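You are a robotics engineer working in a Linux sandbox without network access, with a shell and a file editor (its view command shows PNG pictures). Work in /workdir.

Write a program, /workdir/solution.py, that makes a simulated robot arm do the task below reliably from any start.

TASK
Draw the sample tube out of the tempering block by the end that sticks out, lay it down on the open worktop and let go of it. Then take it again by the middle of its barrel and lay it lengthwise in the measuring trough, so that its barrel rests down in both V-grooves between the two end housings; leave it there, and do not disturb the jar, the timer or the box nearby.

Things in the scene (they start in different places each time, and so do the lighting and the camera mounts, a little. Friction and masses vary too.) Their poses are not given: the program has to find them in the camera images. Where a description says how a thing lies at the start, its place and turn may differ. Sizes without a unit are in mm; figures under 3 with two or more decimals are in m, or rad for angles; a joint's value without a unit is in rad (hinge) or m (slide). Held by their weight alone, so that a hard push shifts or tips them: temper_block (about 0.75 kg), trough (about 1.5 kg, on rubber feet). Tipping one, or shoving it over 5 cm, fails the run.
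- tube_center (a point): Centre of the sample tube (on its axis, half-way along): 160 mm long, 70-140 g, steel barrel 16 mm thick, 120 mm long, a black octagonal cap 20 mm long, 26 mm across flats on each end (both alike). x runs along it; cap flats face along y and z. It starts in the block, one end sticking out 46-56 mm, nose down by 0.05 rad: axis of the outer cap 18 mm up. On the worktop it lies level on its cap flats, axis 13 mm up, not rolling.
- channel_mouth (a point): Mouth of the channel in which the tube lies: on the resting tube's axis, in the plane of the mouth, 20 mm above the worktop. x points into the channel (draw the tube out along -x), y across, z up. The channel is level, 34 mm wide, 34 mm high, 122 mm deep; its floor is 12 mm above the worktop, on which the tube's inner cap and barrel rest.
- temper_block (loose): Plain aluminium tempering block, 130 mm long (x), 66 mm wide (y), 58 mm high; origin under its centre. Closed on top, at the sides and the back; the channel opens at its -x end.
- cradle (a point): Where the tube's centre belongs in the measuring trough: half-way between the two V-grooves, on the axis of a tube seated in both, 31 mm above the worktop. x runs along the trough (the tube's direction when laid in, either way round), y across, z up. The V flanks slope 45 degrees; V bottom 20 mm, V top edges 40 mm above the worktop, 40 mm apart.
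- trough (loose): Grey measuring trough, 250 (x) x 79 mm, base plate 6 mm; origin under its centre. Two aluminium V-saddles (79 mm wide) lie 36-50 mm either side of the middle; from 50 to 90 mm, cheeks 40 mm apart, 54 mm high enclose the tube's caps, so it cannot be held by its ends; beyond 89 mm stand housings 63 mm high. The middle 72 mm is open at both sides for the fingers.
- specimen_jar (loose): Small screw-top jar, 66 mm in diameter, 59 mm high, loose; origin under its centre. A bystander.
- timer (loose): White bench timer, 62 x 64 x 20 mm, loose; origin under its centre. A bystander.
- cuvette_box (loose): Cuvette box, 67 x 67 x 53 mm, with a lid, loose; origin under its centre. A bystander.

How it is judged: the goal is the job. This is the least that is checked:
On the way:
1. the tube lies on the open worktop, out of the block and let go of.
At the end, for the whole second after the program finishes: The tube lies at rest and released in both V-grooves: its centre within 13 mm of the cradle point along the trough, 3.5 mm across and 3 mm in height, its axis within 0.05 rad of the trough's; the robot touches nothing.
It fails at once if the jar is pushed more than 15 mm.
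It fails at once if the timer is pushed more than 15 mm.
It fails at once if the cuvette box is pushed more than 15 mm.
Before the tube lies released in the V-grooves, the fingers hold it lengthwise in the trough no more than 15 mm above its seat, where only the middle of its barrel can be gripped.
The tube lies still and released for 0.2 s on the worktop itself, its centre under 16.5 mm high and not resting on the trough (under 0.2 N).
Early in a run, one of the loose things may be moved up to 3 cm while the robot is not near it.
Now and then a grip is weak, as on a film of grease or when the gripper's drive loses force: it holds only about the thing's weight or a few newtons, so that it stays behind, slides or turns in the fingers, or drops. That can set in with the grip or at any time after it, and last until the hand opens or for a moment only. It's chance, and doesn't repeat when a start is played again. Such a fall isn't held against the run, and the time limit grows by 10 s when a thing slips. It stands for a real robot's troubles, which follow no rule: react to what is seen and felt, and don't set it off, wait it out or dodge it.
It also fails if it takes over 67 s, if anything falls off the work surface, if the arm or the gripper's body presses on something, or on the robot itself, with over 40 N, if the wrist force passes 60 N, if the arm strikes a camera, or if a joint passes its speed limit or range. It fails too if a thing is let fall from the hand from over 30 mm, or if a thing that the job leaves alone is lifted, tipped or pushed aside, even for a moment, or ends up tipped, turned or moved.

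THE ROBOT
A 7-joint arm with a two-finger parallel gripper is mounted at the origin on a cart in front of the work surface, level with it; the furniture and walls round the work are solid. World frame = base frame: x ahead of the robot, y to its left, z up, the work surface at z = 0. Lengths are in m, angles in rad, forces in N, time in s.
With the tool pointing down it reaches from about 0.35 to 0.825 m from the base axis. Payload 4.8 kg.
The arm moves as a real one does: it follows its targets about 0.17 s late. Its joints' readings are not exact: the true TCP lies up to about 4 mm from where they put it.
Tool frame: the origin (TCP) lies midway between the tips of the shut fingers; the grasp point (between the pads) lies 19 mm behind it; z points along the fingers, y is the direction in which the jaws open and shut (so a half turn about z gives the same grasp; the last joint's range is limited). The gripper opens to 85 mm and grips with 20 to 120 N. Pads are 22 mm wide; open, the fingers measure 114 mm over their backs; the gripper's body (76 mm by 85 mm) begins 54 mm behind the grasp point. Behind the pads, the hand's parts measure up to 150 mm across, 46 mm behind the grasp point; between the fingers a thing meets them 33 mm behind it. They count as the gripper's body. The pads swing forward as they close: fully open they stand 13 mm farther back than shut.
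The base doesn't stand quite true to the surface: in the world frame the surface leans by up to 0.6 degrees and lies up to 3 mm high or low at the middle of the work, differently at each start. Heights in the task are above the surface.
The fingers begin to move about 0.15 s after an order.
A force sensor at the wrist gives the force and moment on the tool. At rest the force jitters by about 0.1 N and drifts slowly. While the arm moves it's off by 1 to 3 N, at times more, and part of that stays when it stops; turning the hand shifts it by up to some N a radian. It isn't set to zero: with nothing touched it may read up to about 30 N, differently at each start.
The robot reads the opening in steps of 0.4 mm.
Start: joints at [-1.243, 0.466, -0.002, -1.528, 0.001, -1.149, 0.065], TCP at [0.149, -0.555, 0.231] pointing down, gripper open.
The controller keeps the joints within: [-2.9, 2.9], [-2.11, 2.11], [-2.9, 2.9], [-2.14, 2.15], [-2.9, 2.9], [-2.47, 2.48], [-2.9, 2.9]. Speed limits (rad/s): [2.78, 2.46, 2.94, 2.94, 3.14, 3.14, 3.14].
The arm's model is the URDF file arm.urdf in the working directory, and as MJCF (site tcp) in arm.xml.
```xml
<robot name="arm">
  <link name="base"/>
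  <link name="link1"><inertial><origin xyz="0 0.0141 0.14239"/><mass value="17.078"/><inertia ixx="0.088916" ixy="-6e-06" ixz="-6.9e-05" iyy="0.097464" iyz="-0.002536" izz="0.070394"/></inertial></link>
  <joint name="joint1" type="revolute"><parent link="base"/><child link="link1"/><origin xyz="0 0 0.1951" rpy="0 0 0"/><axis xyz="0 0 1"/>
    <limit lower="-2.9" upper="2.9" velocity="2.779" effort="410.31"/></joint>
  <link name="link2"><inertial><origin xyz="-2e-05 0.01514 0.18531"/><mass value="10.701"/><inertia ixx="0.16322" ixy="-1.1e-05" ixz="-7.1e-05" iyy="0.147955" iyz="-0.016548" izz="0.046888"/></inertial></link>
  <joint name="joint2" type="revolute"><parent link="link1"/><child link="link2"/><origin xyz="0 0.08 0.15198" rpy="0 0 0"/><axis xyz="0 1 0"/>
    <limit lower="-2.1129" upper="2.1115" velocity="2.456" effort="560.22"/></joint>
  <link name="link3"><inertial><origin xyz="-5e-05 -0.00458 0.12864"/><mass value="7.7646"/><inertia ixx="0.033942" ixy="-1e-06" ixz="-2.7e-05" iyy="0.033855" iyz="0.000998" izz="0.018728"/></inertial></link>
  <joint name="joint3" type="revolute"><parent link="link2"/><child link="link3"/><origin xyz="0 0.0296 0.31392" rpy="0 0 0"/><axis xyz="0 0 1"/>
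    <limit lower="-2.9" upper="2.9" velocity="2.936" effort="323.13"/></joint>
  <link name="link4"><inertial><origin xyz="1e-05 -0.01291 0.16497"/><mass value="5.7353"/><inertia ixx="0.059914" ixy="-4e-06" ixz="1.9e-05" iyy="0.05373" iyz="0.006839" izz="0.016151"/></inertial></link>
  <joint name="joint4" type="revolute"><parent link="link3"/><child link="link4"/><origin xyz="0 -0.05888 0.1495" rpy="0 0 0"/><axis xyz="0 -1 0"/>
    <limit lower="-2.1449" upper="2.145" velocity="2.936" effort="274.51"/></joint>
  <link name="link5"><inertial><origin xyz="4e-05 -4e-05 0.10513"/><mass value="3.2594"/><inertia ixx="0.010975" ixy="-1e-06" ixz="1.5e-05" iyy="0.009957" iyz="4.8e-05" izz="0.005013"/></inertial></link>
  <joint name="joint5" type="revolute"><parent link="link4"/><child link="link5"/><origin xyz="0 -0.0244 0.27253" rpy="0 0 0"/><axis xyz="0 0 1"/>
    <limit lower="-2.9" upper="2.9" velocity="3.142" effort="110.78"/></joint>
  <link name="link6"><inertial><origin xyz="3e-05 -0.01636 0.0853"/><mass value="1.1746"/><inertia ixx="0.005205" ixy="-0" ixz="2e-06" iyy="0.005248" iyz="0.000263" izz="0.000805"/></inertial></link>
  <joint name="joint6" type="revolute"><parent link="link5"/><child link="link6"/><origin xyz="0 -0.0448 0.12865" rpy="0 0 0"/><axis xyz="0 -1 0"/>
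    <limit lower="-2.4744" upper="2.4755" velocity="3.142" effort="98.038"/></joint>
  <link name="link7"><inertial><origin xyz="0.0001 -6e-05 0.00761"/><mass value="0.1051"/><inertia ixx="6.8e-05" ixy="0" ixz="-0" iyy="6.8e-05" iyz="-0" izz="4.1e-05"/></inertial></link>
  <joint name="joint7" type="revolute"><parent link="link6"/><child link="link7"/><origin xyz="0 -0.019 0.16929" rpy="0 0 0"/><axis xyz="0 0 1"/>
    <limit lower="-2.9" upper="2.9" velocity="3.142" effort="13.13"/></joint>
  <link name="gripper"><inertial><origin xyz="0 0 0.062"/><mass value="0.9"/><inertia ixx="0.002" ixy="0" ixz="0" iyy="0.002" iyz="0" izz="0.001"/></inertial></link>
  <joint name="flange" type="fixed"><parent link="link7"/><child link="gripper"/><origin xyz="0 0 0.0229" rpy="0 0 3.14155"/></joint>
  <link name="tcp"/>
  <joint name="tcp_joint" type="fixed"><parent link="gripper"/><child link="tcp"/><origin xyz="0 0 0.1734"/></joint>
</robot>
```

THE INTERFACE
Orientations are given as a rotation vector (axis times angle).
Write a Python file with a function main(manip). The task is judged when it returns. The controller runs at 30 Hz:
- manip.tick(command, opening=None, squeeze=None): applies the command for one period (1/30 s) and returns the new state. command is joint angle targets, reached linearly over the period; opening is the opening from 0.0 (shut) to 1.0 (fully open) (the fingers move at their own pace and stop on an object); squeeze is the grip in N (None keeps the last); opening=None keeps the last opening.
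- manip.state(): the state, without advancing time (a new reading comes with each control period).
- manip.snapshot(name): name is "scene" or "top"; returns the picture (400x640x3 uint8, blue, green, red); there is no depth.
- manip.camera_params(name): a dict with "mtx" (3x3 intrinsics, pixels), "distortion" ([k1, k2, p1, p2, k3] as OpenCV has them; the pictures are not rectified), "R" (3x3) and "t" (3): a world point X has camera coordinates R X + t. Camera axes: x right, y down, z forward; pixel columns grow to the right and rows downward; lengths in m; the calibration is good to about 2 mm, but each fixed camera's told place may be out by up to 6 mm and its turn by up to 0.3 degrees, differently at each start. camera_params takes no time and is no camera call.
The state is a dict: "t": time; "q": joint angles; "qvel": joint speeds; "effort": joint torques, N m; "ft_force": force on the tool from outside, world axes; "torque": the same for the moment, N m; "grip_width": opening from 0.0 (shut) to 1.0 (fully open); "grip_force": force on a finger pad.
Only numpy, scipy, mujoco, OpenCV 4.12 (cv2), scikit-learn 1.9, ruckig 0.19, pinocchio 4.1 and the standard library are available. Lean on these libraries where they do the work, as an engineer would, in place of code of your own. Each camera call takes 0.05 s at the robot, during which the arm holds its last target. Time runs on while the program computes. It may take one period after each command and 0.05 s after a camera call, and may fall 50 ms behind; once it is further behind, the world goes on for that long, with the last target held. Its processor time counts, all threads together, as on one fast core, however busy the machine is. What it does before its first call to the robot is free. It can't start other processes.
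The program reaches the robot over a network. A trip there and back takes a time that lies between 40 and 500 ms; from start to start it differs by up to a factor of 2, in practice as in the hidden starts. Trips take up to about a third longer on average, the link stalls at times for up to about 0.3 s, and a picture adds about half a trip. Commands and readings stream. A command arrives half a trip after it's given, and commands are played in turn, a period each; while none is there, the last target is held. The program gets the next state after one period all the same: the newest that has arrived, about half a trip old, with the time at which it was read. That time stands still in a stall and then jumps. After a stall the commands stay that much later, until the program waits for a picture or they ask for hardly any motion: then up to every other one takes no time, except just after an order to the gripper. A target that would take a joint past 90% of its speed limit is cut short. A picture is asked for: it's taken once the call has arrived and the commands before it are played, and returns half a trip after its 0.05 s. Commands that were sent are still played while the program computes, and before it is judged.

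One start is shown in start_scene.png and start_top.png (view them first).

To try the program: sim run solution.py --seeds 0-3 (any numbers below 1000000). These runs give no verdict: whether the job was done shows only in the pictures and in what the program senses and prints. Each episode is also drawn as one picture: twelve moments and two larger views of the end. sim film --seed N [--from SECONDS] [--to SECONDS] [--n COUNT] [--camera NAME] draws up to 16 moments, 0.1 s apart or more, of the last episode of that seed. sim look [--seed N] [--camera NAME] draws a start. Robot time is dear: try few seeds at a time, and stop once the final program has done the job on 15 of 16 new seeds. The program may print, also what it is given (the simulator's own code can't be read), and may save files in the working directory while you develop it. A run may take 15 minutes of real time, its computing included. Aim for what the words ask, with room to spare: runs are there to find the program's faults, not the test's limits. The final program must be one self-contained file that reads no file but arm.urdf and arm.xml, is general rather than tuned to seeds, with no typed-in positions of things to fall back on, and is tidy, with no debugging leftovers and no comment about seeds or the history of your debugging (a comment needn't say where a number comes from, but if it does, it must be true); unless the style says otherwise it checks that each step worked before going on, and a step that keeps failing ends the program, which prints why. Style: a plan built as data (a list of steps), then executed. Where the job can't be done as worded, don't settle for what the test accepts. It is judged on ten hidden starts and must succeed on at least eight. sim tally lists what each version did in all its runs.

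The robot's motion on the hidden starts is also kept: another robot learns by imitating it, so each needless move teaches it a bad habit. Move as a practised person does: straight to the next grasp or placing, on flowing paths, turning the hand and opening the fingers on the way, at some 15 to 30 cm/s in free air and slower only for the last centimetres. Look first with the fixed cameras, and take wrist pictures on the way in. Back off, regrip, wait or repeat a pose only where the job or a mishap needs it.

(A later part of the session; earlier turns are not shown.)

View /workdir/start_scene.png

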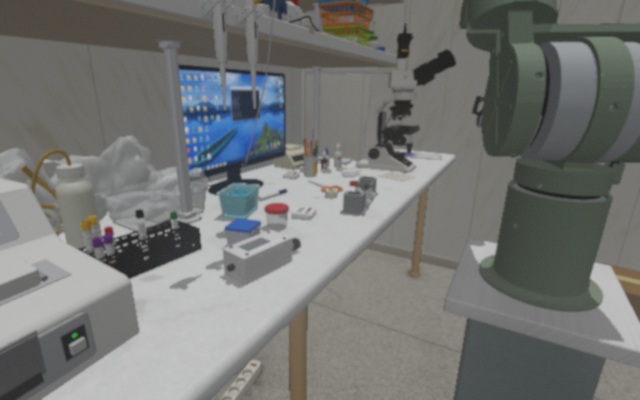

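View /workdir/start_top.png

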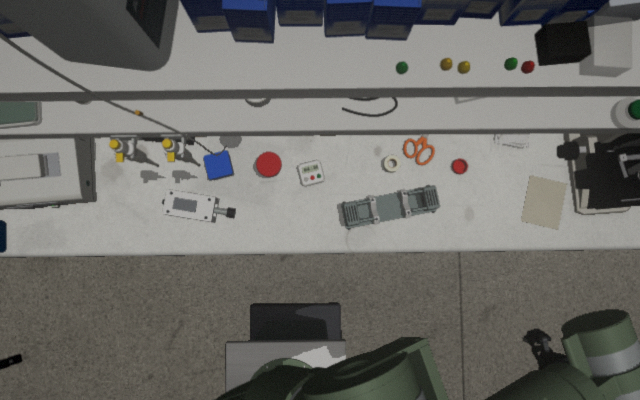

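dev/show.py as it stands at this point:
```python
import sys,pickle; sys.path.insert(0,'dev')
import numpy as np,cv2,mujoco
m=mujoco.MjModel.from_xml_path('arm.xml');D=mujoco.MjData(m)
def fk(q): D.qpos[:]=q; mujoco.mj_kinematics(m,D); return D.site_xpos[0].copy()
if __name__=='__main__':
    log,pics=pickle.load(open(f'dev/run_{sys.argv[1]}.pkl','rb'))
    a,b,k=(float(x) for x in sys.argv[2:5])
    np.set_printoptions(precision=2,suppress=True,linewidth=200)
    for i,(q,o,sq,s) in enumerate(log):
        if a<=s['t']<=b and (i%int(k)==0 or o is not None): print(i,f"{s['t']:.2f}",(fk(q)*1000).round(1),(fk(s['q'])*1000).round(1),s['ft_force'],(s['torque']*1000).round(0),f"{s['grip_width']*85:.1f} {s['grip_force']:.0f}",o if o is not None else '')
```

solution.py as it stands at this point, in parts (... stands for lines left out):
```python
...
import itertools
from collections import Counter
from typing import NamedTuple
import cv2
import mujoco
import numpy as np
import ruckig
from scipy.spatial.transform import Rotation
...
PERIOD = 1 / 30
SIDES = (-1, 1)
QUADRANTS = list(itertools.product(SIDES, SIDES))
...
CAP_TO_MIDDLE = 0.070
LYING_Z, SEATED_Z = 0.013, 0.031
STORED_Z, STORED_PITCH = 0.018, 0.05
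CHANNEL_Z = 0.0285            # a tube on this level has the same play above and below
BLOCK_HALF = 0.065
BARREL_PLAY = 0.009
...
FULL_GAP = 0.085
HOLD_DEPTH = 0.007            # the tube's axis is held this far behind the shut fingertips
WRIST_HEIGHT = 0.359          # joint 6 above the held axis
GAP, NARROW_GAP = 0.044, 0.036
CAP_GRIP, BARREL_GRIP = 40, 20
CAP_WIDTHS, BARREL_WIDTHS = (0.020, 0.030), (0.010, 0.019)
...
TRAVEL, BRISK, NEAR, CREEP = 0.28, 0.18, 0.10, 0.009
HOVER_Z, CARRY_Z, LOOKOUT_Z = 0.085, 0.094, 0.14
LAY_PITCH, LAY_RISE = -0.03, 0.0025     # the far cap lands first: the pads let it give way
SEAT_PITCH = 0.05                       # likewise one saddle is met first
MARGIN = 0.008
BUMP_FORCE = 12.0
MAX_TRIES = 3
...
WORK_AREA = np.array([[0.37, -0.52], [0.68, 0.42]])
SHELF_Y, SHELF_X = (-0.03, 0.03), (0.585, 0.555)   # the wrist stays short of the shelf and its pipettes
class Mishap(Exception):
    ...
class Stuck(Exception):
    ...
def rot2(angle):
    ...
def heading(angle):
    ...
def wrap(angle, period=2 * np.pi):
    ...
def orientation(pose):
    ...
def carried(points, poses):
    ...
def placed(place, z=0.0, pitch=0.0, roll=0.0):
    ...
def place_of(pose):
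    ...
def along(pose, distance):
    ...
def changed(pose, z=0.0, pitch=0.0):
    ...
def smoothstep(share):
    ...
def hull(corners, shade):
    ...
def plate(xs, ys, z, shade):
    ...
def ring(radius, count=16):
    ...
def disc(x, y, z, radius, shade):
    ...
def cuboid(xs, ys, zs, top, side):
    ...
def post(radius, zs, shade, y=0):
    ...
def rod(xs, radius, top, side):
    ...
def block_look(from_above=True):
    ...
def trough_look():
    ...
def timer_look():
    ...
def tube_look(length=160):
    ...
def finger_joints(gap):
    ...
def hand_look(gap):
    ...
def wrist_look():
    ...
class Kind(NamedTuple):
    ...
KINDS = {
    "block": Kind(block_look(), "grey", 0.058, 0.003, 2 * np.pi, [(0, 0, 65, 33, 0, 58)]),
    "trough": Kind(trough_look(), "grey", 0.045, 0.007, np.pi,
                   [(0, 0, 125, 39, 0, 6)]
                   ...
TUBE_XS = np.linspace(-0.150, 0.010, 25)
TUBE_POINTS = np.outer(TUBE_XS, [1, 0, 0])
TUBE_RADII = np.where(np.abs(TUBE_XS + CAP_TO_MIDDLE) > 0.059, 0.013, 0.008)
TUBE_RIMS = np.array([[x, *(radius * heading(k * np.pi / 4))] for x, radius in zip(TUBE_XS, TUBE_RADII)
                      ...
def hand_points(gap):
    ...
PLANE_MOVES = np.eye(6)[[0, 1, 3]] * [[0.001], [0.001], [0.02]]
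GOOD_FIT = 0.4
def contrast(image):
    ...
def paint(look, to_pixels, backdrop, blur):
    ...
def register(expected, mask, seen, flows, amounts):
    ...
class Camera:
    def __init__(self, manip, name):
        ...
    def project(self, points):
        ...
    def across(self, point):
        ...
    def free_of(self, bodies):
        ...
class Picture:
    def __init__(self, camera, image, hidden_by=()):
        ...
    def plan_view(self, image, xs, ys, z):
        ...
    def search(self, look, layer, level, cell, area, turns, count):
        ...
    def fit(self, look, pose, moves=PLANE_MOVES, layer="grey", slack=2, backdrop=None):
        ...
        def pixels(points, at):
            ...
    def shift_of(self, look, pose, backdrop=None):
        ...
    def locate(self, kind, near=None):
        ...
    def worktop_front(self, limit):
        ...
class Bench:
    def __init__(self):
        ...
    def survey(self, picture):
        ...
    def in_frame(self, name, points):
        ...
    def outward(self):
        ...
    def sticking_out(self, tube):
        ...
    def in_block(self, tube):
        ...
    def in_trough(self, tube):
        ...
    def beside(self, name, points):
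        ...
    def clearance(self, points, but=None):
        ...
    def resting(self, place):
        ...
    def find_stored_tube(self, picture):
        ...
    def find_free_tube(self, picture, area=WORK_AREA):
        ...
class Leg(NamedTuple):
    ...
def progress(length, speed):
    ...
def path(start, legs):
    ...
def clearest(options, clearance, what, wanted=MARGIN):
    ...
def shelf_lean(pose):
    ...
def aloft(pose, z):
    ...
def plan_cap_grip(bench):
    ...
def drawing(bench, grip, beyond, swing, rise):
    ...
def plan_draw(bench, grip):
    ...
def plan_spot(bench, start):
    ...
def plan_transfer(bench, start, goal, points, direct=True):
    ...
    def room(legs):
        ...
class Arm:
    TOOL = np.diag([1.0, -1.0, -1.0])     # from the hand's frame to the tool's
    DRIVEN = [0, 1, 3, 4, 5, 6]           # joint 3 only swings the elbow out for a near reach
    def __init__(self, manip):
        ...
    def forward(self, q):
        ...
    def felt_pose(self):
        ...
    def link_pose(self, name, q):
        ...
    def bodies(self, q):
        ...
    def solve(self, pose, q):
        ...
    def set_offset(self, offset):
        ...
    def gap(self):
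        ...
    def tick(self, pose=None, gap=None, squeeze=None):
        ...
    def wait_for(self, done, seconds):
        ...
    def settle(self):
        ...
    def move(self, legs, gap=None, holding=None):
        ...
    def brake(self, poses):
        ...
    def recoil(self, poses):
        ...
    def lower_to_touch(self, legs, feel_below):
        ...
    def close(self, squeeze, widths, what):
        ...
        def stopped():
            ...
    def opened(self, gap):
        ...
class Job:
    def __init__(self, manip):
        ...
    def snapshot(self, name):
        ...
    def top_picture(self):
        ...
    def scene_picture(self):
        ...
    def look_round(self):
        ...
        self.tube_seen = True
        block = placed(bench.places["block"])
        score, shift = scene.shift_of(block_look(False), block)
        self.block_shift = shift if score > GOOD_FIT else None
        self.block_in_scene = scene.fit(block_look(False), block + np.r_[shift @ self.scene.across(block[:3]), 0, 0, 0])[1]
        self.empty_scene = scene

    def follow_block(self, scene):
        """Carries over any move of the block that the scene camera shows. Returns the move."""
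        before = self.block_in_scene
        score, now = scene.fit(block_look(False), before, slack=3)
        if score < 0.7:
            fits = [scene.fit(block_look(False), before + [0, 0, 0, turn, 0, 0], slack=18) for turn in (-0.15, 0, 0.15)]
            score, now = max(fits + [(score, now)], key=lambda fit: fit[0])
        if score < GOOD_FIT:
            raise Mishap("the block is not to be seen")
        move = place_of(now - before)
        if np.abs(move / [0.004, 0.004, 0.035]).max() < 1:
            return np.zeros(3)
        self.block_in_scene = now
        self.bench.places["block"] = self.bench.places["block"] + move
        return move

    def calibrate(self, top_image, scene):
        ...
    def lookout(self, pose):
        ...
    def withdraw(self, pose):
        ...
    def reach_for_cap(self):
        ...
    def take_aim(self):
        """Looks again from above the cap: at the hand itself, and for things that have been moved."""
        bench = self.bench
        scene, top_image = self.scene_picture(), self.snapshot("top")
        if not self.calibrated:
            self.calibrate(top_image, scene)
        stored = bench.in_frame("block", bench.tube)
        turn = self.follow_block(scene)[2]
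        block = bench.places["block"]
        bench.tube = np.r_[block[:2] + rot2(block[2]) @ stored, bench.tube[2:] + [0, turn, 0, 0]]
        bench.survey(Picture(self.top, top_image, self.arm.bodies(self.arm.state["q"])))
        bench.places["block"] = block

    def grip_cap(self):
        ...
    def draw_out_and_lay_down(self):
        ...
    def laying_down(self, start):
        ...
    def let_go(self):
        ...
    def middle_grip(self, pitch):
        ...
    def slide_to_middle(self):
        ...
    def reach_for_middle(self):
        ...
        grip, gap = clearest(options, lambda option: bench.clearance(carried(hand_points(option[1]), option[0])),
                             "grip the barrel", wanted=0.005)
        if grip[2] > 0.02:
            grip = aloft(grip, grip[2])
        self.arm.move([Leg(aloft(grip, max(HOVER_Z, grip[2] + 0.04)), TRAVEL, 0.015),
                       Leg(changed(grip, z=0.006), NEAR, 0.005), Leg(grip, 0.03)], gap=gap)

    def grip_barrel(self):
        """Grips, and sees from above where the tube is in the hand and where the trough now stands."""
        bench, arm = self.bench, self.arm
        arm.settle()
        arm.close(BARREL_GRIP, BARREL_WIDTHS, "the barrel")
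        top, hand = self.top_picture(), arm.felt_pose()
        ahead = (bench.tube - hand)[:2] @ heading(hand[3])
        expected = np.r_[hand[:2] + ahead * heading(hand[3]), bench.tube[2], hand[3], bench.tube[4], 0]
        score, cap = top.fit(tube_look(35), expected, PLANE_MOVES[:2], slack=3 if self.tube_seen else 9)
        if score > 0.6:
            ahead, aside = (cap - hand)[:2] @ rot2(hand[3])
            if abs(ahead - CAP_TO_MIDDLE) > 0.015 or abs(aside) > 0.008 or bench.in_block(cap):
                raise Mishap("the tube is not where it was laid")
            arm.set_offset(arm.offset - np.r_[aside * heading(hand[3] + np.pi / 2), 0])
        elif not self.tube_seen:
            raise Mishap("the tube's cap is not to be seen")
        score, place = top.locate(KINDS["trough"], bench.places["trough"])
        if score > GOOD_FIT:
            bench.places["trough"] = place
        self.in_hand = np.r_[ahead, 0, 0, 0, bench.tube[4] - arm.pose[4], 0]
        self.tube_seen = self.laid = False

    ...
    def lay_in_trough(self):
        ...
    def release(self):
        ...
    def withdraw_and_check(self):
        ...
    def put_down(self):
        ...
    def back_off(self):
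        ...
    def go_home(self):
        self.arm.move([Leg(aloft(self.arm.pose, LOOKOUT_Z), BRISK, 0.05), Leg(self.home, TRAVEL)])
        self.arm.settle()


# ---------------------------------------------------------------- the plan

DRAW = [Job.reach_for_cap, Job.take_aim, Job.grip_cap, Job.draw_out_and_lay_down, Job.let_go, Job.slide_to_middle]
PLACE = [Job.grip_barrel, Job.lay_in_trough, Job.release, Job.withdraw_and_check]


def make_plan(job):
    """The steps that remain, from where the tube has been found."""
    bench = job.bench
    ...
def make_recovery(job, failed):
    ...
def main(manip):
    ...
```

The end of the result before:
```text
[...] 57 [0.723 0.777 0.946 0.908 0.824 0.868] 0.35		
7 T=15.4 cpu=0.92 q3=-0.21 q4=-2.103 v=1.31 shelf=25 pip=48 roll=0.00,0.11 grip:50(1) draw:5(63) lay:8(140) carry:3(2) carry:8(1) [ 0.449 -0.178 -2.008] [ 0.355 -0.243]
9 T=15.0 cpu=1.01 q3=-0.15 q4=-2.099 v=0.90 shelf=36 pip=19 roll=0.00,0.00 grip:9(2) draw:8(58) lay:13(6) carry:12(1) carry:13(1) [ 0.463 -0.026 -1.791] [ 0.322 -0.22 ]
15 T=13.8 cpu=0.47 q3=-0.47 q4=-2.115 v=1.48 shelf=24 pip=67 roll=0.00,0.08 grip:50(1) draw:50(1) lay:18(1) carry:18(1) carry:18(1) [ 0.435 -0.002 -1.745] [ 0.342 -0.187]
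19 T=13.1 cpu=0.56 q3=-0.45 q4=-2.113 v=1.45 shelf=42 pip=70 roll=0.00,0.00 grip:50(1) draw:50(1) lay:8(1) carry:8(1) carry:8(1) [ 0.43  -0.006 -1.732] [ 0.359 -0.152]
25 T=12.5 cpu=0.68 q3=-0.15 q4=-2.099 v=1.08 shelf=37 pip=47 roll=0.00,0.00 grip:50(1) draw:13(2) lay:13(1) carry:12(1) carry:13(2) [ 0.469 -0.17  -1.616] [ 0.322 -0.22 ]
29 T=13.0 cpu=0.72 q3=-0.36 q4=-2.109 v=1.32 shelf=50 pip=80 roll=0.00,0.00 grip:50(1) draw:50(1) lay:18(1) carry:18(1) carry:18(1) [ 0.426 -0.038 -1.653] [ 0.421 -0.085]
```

```bash
cd /workdir; cat > dev/trace.py <<'E'

np.set_printoptions(precision=1,suppress=True,linewidth=200)
JOB=[]
_init=Job.__init__
def _i(s,m): _init(s,m); JOB.append(s)
Job.__init__=_i
_fit=Picture.fit
def _f(s,look,pose,*a,**k):
    r=_fit(s,look,pose,*a,**k)
    import sys; who=sys._getframe(1).f_code.co_name
    if who in('calibrate','follow_block','grip_barrel'): print(f'   fit {who} {r[0]:.2f}',(r[1]-pose)[:4]*1000)
    return r
Picture.fit=_f
_sh=Picture.shift_of
def _s(s,*a,**k):
    r=_sh(s,*a,**k); print(f'   shift {r[0]:.2f}',r[1]*1000); return r
Picture.shift_of=_s
_so=Arm.set_offset
def _o(s,o): print('   offset',o*1000); _so(s,o)
Arm.set_offset=_o
_sv=Bench.survey
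def _v(s,p):
    old=dict(s.places); _sv(s,p)
    for n in old:
        if np.abs((s.places[n]-old[n])*[1,1,.1]).max()>.002: print('   moved',n,(s.places[n]-old[n])*1000)
Bench.survey=_v
_ff=Bench.find_free_tube
def _t(s,*a):
    r=_ff(s,*a); print(f'   free tube {r[0]:.2f}',r[1]*1000,s.in_frame('trough',along(r[1],-.07))*1000); return r
Bench.find_free_tube=_t
_lt=Arm.lower_to_touch
def _l(s,*a):
    r=_lt(s,*a); print('   touch',r,f"t={s.state['t']:.1f}",s.felt_pose()[2]*1000,s.pose[2]*1000); return r
Arm.lower_to_touch=_l
_ld=Job.laying_down
def _d(s,a): r=_ld(s,a); s.spot=s.bench.tube; return r
Job.laying_down=_d
_m0=main
def main(manip):
    _m0(manip); j=JOB[0]; arm=j.arm; print(f"   end t={arm.state['t']:.1f}")
    if TOUCH:
        p=along(j.spot,-.07); p[4]=0
        arm.move([Leg(aloft(p,.09),.3,.02),Leg(changed(p,z=.002),.1)],gap=0); arm.wait_for(lambda:False,.6); f=arm.state['ft_force'][2]
        for k in range(250):
            arm.tick(changed(arm.pose,z=-.002/30))
            if arm.state['ft_force'][2]-f>2.5: print('   TABLE at',(arm.felt_pose()[2]-HOLD_DEPTH)*1000); break
        arm.move([Leg(changed(arm.pose,z=.01),.1)]) if 0 else [arm.tick(changed(arm.pose,z=.0005)) for _ in range(10)]
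E
mk(){ (cat solution.py; echo "TOUCH=$1"; cat dev/trace.py dev/rec.py) > dev/x.py; }; mk 1; sim run dev/x.py --seeds 3-4
```

```text
seed 3: stopped at 26.54 s: the force at the wrist passed 60 N (26.54 s, 0.91 s of it while the program computed)
  peaks (forces smoothed over 0.04 s; joint_speed as a share of its limit): {'wrist_N': 82.96, 'joint_speed': 0.34}
  printed:
       shift 0.82 [-5.2 -3.7]
       fit calibrate 0.37 [ 1.9 -3.2  0.   0. ]
       shift 0.83 [-4.   2.7]
       offset [-1.3  4.1 -4.7]
       fit follow_block 0.64 [-0.8  0.3  0.  -5.5]
       fit follow_block 0.64 [ -1.3   0.2   0.  126.9]
       fit follow_block 0.64 [-0.8  0.3  0.  -5.3]
       fit follow_block 0.61 [  -0.2    0.2    0.  -132.5]
       moved trough [20.8 -8.1  1.1]
       fit follow_block 0.79 [-0.2 -0.2  0.  -6.4]
       fit grip_barrel 0.91 [ 0.8 -0.5  0.   0. ]
       offset [-2.2  4.  -4.7]
       touch True t=10.4 14.154387559846219 43.28035755092538
       free tube 0.20 [  508.1  -420.2    76.  -1515.3   -59.9     0. ] [-14.6  26.2]
    withdraw_and_check: the tube does not lie in the V-grooves
       free tube 0.89 [  471.1   -79.3    13.  -1551.6     0.      0. ] [326.8  57.5]
       shift 0.69 [-5.1 -3.8]
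       fit grip_barrel 0.89 [0.2 0.  0.  0. ]
       offset [-2.4  4.  -4.7]
       touch True t=16.4 13.235892800664846 37.47334937339977
       free tube 0.21 [  508.   -420.1    76.  -1515.5   -59.9     0. ] [-14.6  26.3]
    withdraw_and_check: the tube does not lie in the V-grooves
       free tube 0.86 [  470.7   -77.5    13.  -1553.8     0.      0. ] [328.6  57.5]
       shift 0.70 [-5.1 -3.8]
       fit grip_barrel 0.85 [-0.4  0.   0.   0. ]
       offset [-2.   4.  -4.7]
       touch True t=22.4 13.215746355921695 37.47334937339977
       free tube 0.21 [  508.2  -420.1    76.  -1515.2   -59.9     0. ] [-14.6  26.1]
    withdraw_and_check: the tube does not lie in the V-grooves
    Giving up: withdraw_and_check has failed 3 times.
       end t=25.0
    saved 2
seed 4: stopped at 7.80 s: the force at the wrist passed 60 N (7.8 s, 0.23 s of it while the program computed)
  peaks (forces smoothed over 0.04 s; joint_speed as a share of its limit): {'wrist_N': 63.0, 'joint_speed': 0.39}
  printed:
       shift 0.81 [-2.3  5.7]
       fit calibrate 0.45 [-2.1  1.   0.   0. ]
       shift 0.73 [-2.6  3.5]
       offset [ 1.5 -1.5  1.3]
       fit follow_block 0.66 [-0.1  0.1  0.  -0.9]
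       fit follow_block 0.65 [ -0.6   0.1   0.  132.8]
       fit follow_block 0.66 [-0.1  0.1  0.  -0.2]
       fit follow_block 0.67 [   1.6    0.1    0.  -111.8]
       moved trough [17.6 -8.7 -1.7]
    saved 1
seed 3 drawn, picture: /workdir/pics/film_4_3.png
seed 4 drawn, picture: /workdir/pics/film_4_4.png
2 run
```

```bash
cd /workdir; python dev/show.py 1 4 8 2; python dev/show.py 2 7 11 2
```

View /workdir/pics/film_4_4.png

```text
102 4.19 [440.   17.2  74.2] [436.9  18.1  78. ] [-11.18  -0.07  -3.38] [-36. 314. 114.] 44.2 0 
104 4.26 [442.4  16.5  68.7] [437.   18.1  78. ] [-11.17   0.18  -3.38] [-32. 321. 117.] 44.2 0 
106 4.33 [443.9  16.   62.1] [437.1  18.1  78. ] [-11.19   0.01  -3.47] [-36. 328. 117.] 44.2 0 
108 4.39 [444.1  16.   55.5] [437.7  18.3  77.8] [-11.53  -0.08  -3.36] [-43. 345. 119.] 44.2 0 
110 4.46 [444.1  16.   48.8] [439.5  19.   76.8] [-11.48  -0.29  -3.41] [-38. 342. 123.] 44.2 0 
112 4.53 [444.1  16.   42.1] [442.3  19.7  74. ] [-10.87   0.8   -3.01] [-18. 322. 118.] 44.2 0 
114 4.59 [444.1  16.   35.5] [444.5  19.4  68.8] [-10.63   0.83  -3.38] [-17. 309. 122.] 44.2 0 
116 4.66 [444.1  16.   28.8] [445.3  18.5  61.7] [-9.73  0.49 -3.74] [-34. 328. 114.] 44.2 0 
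118 4.72 [444.1  16.   22.8] [445.7  17.9  54. ] [-10.26  -0.4   -3.77] [-49. 324. 113.] 44.2 0 
120 4.79 [444.1  16.   18.6] [446.3  17.8  46.4] [-11.01  -1.12  -1.82] [-34. 325. 114.] 44.2 0 
122 4.86 [444.1  16.   15.7] [447.4  17.7  39.5] [-10.35   1.22  -1.85] [-35. 317. 116.] 44.2 0 
124 4.92 [444.1  16.   13.6] [448.5  17.3  33.3] [-11.09   0.42  -3.05] [-26. 306. 115.] 44.2 0 
126 4.99 [444.1  16.   12.4] [448.4  16.6  27.6] [-10.79  -0.    -3.57] [-25. 306. 114.] 44.2 0 
128 5.05 [444.1  16.   12.3] [447.1  15.6  23. ] [-10.75   1.06  -4.23] [-34. 320. 111.] 44.2 0 
130 5.12 [444.1  16.   12.3] [445.3  14.8  18.1] [-11.02   0.36  -4.22] [-33. 330. 110.] 44.2 0 
132 5.19 [444.1  16.   12.3] [444.4  14.5  15.2] [-11.49   0.07  -3.89] [-39. 330. 116.] 44.2 0 
134 5.26 [444.1  16.   12.3] [444.3  14.5  13.4] [-10.71  -0.27  -3.57] [-43. 321. 114.] 44.2 0 
136 5.33 [444.1  16.   12.3] [444.5  14.6  12.8] [-11.14   0.01  -3.3 ] [-35. 325. 119.] 44.2 0 
137 5.36 [444.1  16.   12.3] [444.7  14.8  12.8] [-11.36   0.27  -3.29] [-38. 322. 114.] 44.2 0 0.0
138 5.39 [444.1  16.   12.3] [444.8  15.   12.8] [-11.4    0.05  -3.21] [-36. 323. 117.] 44.2 0 
140 5.46 [444.1  16.   12.3] [444.8  15.4  12.7] [-11.13   0.02  -3.35] [-26. 322. 110.] 44.2 0 
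142 5.53 [444.1  16.   12.3] [444.7  15.7  12.7] [-11.03   0.12  -3.54] [-33. 315. 118.] 44.2 0 
144 5.59 [444.1  16.   12.3] [444.6  15.9  12.7] [-10.85   0.25  -3.36] [-29. 318. 115.] 36.8 0 
146 5.66 [444.1  16.   12.3] [444.5  16.   12.6] [-11.29   0.32  -3.49] [-34. 335. 118.] 27.1 0 
148 5.72 [444.1  16.   12.3] [444.5  16.   12.6] [-10.94  -0.08  -1.52] [-23. 311. 121.] 24.9 41 
150 5.79 [444.1  15.9  12.3] [444.5  16.   12.7] [-11.06  -0.01  -1.59] [-15. 295. 110.] 24.9 42 
152 5.86 [444.   15.2  12.3] [444.5  16.   12.7] [-12.17   0.15  -2.25] [  4. 445. 146.] 24.9 41 
154 5.92 [443.6  12.2  12.6] [444.5  16.   12.7] [-10.77  -0.1   -2.84] [-57. 270. 106.] 24.9 33 
156 5.99 [442.9   6.9  13.7] [444.5  16.   12.6] [-11.13   0.02  -3.13] [-29. 329. 126.] 25.6 5 
158 6.06 [442.1   0.6  15.8] [444.5  16.   12.7] [-10.37   0.54  -3.39] [ -1. 261. 102.] 25.6 4 
160 6.12 [441.3  -5.6  18.2] [443.6  15.1  12.5] [-11.03   0.4   -3.46] [ 26. 281. 108.] 25.6 4 
162 6.19 [440.5 -11.9  20.4] [442.1  11.8  12.2] [-11.85   1.52  -3.33] [ 57. 318. 110.] 25.6 4 
164 6.26 [439.7 -18.4  22.2] [441.3   5.1  12.7] [-11.46   0.37  -3.9 ] [  8. 330. 112.] 25.6 4 
166 6.33 [438.8 -25.   22.8] [441.   -2.2  14.2] [-11.58   0.48  -4.55] [ -2. 279. 101.] 24.5 44 
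168 6.39 [437.9 -31.6  22.8] [439.9  -9.   16.8] [-10.71  -0.5   -4.42] [-73. 342. 102.] 24.5 44 
170 6.46 [437.  -38.2  22.8] [439.7 -15.5  19.7] [-11.71  -0.38  -5.21] [-59. 329. 104.] 24.5 44 
172 6.53 [436.1 -44.8  22.8] [439.8 -21.9  22.1] [-10.3    0.44  -4.32] [-47. 322.  96.] 24.5 44 
174 6.59 [435.3 -51.4  22.8] [439.5 -28.7  23.6] [-13.26   1.    -4.71] [ 61. 600. 295.] 24.5 44 
176 6.66 [434.4 -58.   22.8] [438.3 -35.8  24. ] [-12.49   0.04  -3.85] [ 29. 534. 240.] 24.5 44 
178 6.72 [433.5 -64.6  22.8] [436.9 -42.9  23.9] [-12.84   1.73  -4.5 ] [ -0. 487. 196.] 24.5 44 
180 6.79 [432.6 -71.2  22.8] [435.6 -49.9  23.9] [-12.12   0.84  -5.65] [-22. 422. 159.] 24.5 44 
182 6.86 [431.7 -77.8  22.8] [434.4 -56.6  23.9] [-11.48   0.78  -4.39] [-47. 356. 115.] 24.5 44 
184 6.92 [430.8 -84.4  22.8] [433.1 -63.3  23.9] [-10.1    1.34  -3.48] [-55. 330. 101.] 24.5 44 
186 6.99 [429.9 -91.   22.8] [432.2 -69.8  23.9] [-9.61  0.42 -3.91] [-46. 351. 116.] 24.5 44 
188 7.06 [429.  -97.6  22.8] [431.7 -76.3  23.9] [-12.03  -0.09  -3.78] [  7. 480. 205.] 24.5 44 
190 7.12 [ 428.2 -103.8   22.8] [431.  -82.9  23.9] [-11.55  -0.21  -5.36] [ 11. 483. 213.] 24.5 44 
192 7.19 [ 427.6 -108.4   22.8] [430.1 -89.5  23.9] [-11.73  -0.15  -4.68] [ 16. 483. 221.] 24.5 44 
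194 7.26 [ 427.4 -110.3   22. ] [429.  -96.3  23.8] [-11.35   0.45  -4.03] [-64. 341. 104.] 24.5 44 
196 7.32 [ 427.3 -110.7   19.6] [ 427.8 -101.8   23.6] [-9.88 -0.42 -3.05] [-74. 335.  90.] 24.5 44 
198 7.39 [ 427.3 -110.8   16.6] [ 426.7 -107.7   23.2] [-11.48  -0.71  -4.14] [-90. 364. 102.] 24.5 44 
200 7.46 [ 427.3 -110.8   13.5] [ 427.5 -111.2   22.6] [-11.57  -0.04  -3.61] [-94. 367.  98.] 24.5 44 
202 7.53 [ 427.3 -110.8   11.6] [ 428.6 -113.3   21.2] [-10.62  -0.1   -3.67] [-61. 301.  88.] 24.5 44 
204 7.59 [ 427.3 -110.8   10.1] [ 428.4 -113.8   18.5] [-11.49  -0.52  -3.21] [-63. 325.  89.] 24.5 44 
206 7.66 [ 427.3 -110.8    9.8] [ 427.2 -112.6   15. ] [-10.77   1.23  -3.79] [-31. 333.  88.] 24.5 44 
208 7.72 [ 427.3 -110.8    9.8] [ 426.  -111.1   11.6] [-10.83   0.21  -4.03] [-16. 339.  89.] 24.5 44 
184 7.00 [468.7 -54.   16.8] [467.6 -30.   18. ] [ 5.28 -0.28 -1.46] [-57. -57.  41.] 24.9 41 
186 7.07 [468.9 -60.7  16.8] [467.2 -36.7  18. ] [ 4.99 -0.62 -0.68] [-48. -72.  37.] 24.9 41 
188 7.14 [469.1 -67.1  16.8] [466.3 -44.2  17.7] [ 5.72 -0.16 -2.59] [-49. -64.  45.] 24.9 41 
190 7.20 [469.3 -72.1  16.8] [465.3 -50.   17.1] [ 4.36 -0.58 -1.6 ] [-47. -68.  40.] 24.9 41 
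192 7.28 [469.4 -74.6  16. ] [464.3 -57.5  16.3] [ 3.92 -0.27 -1.83] [-52. -24.  33.] 24.9 41 
194 7.32 [469.4 -75.1  13.6] [464.6 -61.6  16.2] [ 3.71 -0.65 -1.12] [-59. -33.  35.] 24.9 41 
196 7.32 [469.4 -75.2  10.6] [464.6 -61.6  16.2] [ 3.71 -0.65 -1.12] [-59. -33.  35.] 24.9 41 
198 7.47 [469.4 -75.3   7.5] [467.5 -73.2  16. ] [ 5.03 -0.41 -0.64] [-98. -92.  33.] 24.9 41 
200 7.54 [469.4 -75.3   5.6] [467.3 -75.4  15.3] [ 4.76 -0.65 -1.31] [-61. -51.  42.] 24.9 41 
202 7.60 [469.4 -75.3   4.2] [468.2 -76.9  14.8] [ 3.53 -0.59 -0.9 ] [-47.  -0.  42.] 24.9 41 
204 7.67 [469.4 -75.3   3.8] [472.1 -78.5  14. ] [ 3.99 -1.56 -0.73] [-66. -67.  35.] 24.9 41 
206 7.73 [469.4 -75.3   3.8] [474.6 -78.4  12.1] [ 5.34 -0.92 -0.64] [ -47. -127.   35.] 24.9 41 
208 7.80 [469.4 -75.3   3.8] [473.6 -77.3   9. ] [ 4.1  -1.63 -0.65] [-16. -82.  39.] 24.9 41 
210 7.88 [469.4 -75.3   3.8] [470.8 -76.3   5.5] [ 4.31 -0.96 -0.  ] [ 61. -80.  14.] 24.9 42 
212 7.93 [469.4 -75.3   3.8] [469.2 -75.9   3.7] [ 4.16 -0.21  0.95] [ 205. -125.  -25.] 24.9 42 
214 8.00 [469.4 -75.3   3.8] [468.6 -75.8   2.9] [ 4.61 -0.84  1.31] [ 215. -139.  -16.] 24.9 42 0.5176470588235293
216 8.23 [469.4 -75.3   3.8] [468.7 -75.8   2.8] [ 4.31 -0.18  0.17] [ 52. -51.  35.] 28.2 0 
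218 8.30 [469.4 -75.3   3.8] [468.6 -75.7   2.7] [ 4.24 -0.26  0.41] [ 42. -54.  34.] 37.9 0 
220 8.37 [469.4 -75.2   3.8] [468.5 -75.7   2.7] [ 4.34 -0.48  0.18] [ 43. -50.  37.] 43.8 0 
222 8.43 [469.4 -74.4   3.8] [468.4 -75.7   2.6] [ 4.46 -0.43  0.12] [ 40. -50.  45.] 44.2 0 
224 8.50 [469.3 -71.4   3.7] [468.4 -75.6   2.6] [ 4.38 -0.41  0.02] [ 42. -68.  39.] 44.2 0 
226 8.57 [469.  -65.4   3.5] [468.5 -75.6   2.7] [ 4.56 -0.44 -0.13] [ 41. -59.  37.] 44.2 0 
228 8.64 [468.7 -56.3   3.1] [468.7 -74.9   2.9] [ 4.24 -0.36  0.11] [ 27. -57.  44.] 44.2 0 
230 8.71 [468.4 -45.1   2.7] [468.9 -72.8   3.2] [ 4.74 -0.83 -0.28] [ 14. -48.  40.] 44.2 0 
232 8.78 [468.  -33.3   2.3] [469.  -68.2   3.4] [ 4.07 -0.61  0.05] [  1. -56.  41.] 44.2 0 
234 8.83 [467.6 -22.4   1.9] [468.9 -61.8   3.3] [ 3.55 -0.28  0.31] [  5. -53.  37.] 44.2 0 
236 8.90 [467.3 -13.9   1.6] [468.7 -52.    3.1] [ 5.09 -1.85 -0.65] [ 27. -54.  34.] 44.2 0 
238 8.97 [467.1  -8.4   1.4] [468.3 -39.4   2.7] [ 6.78 -1.26 -0.14] [ 45. -58.  45.] 44.2 0 
240 9.04 [467.   -5.9   1.3] [468.1 -28.2   2.4] [ 4.98  1.65 -0.2 ] [ 76. -53.  41.] 44.2 0 
242 9.10 [467.   -5.3   1.3] [468.1 -19.5   2.3] [ 5.84  0.63 -0.26] [ 84. -46.  33.] 44.2 0 
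244 9.17 [467.   -5.3   1.3] [468.3 -11.9   2.3] [5.22 0.59 1.03] [ 92. -50.  45.] 44.2 0 
246 9.23 [467.   -5.3   1.3] [468.4  -7.3   2.3] [ 4.51  0.57 -0.23] [ 86. -57.  43.] 44.2 0 
248 9.30 [467.   -5.3   1.3] [468.4  -5.4   2.3] [ 4.23 -0.31  0.42] [ 79. -49.  40.] 44.2 0 
250 9.37 [467.   -5.3   1.3] [468.4  -5.2   2.3] [ 4.17 -0.38  0.04] [ 36. -57.  34.] 44.2 0 
251 9.40 [467.   -5.3   1.3] [468.4  -5.2   2.3] [ 4.27 -0.31  0.12] [ 56. -47.  38.] 44.2 0 0.0
252 9.43 [467.   -5.3   1.3] [468.4  -5.2   2.3] [ 4.21 -0.38  0.  ] [ 50. -49.  39.] 44.2 0 
254 9.50 [467.   -5.3   1.3] [468.4  -5.2   2.3] [ 4.39 -0.49  0.12] [ 51. -51.  44.] 44.2 0 
256 9.57 [467.   -5.3   1.3] [468.4  -5.2   2.3] [ 4.35 -0.47  0.14] [ 47. -51.  41.] 44.2 0 
258 9.63 [467.   -5.3   1.3] [468.4  -5.2   2.3] [ 4.29 -0.37 -0.09] [ 48. -52.  43.] 40.5 0 
260 9.70 [467.   -5.3   1.3] [468.4  -5.2   2.3] [ 4.19 -0.43 -0.08] [ 49. -53.  43.] 30.8 0 
262 9.77 [467.   -5.3   1.3] [468.4  -5.2   2.3] [ 4.41 -0.39  0.06] [ 48. -53.  44.] 20.8 0 
264 9.83 [467.   -5.3   1.3] [468.4  -5.2   2.3] [4.09 0.29 9.05] [ 57.  -5. 107.] 14.9 23 
266 9.90 [467.   -5.3   1.3] [468.4  -5.2   2.3] [4.16 0.49 8.83] [ 83. -41. 109.] 14.9 23 
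268 10.14 [467.   -5.3   1.6] [468.4  -5.2   2.3] [4.11 0.57 8.9 ] [ 91. -44. 108.] 14.9 23 
270 10.21 [467.   -5.3   3.3] [468.4  -5.2   2.3] [4.16 0.58 8.87] [ 96. -38. 107.] 14.9 23 
272 10.28 [467.   -5.3   7.8] [468.4  -5.2   2.3] [4.11 0.56 8.94] [ 96. -32. 105.] 14.9 23 
274 10.34 [467.   -5.3  15.4] [468.4  -5.2   2.3] [4.12 0.55 8.76] [ 99. -37. 104.] 14.9 23 
276 10.41 [467.2  -6.1  25.8] [467.7  -5.4   2.3] [6.54 0.53 5.41] [ 144. -473.  107.] 14.9 22 
278 10.47 [467.4  -7.2  31.6] [464.9  -6.    3. ] [ 4.24 -0.29 -2.29] [ 72. -79.  43.] 14.9 22 
280 10.54 [467.4  -7.2  31.6] [461.5  -6.4   6.1] [ 4.24 -0.11 -1.62] [ 75. -50.  42.] 14.9 22 
282 10.61 [467.4  -7.2  31.6] [459.4  -6.6  12.9] [ 3.48 -1.53 -2.47] [67. -2. 34.] 14.9 22 
284 10.68 [467.4  -7.2  31.6] [460.8  -6.4  21.8] [ 3.16 -0.34 -2.2 ] [ 66. -21.  39.] 14.9 22 
286 10.74 [467.4  -7.2  31.6] [464.6  -5.9  29.9] [ 4.65  0.7  -1.74] [ 67. -58.  46.] 14.9 22 
288 10.81 [467.4  -7.2  31.6] [468.2  -5.5  34.9] [ 4.43  0.64 -0.77] [ 69. -81.  45.] 14.9 22 
290 10.88 [467.4  -7.2  31.6] [469.7  -5.6  36.3] [ 4.61 -0.14 -1.18] [ 76. -66.  46.] 14.9 22 
292 10.95 [467.4  -7.2  31.6] [469.6  -6.2  35.6] [ 4.72 -0.08 -1.09] [ 65. -67.  33.] 14.9 22
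```

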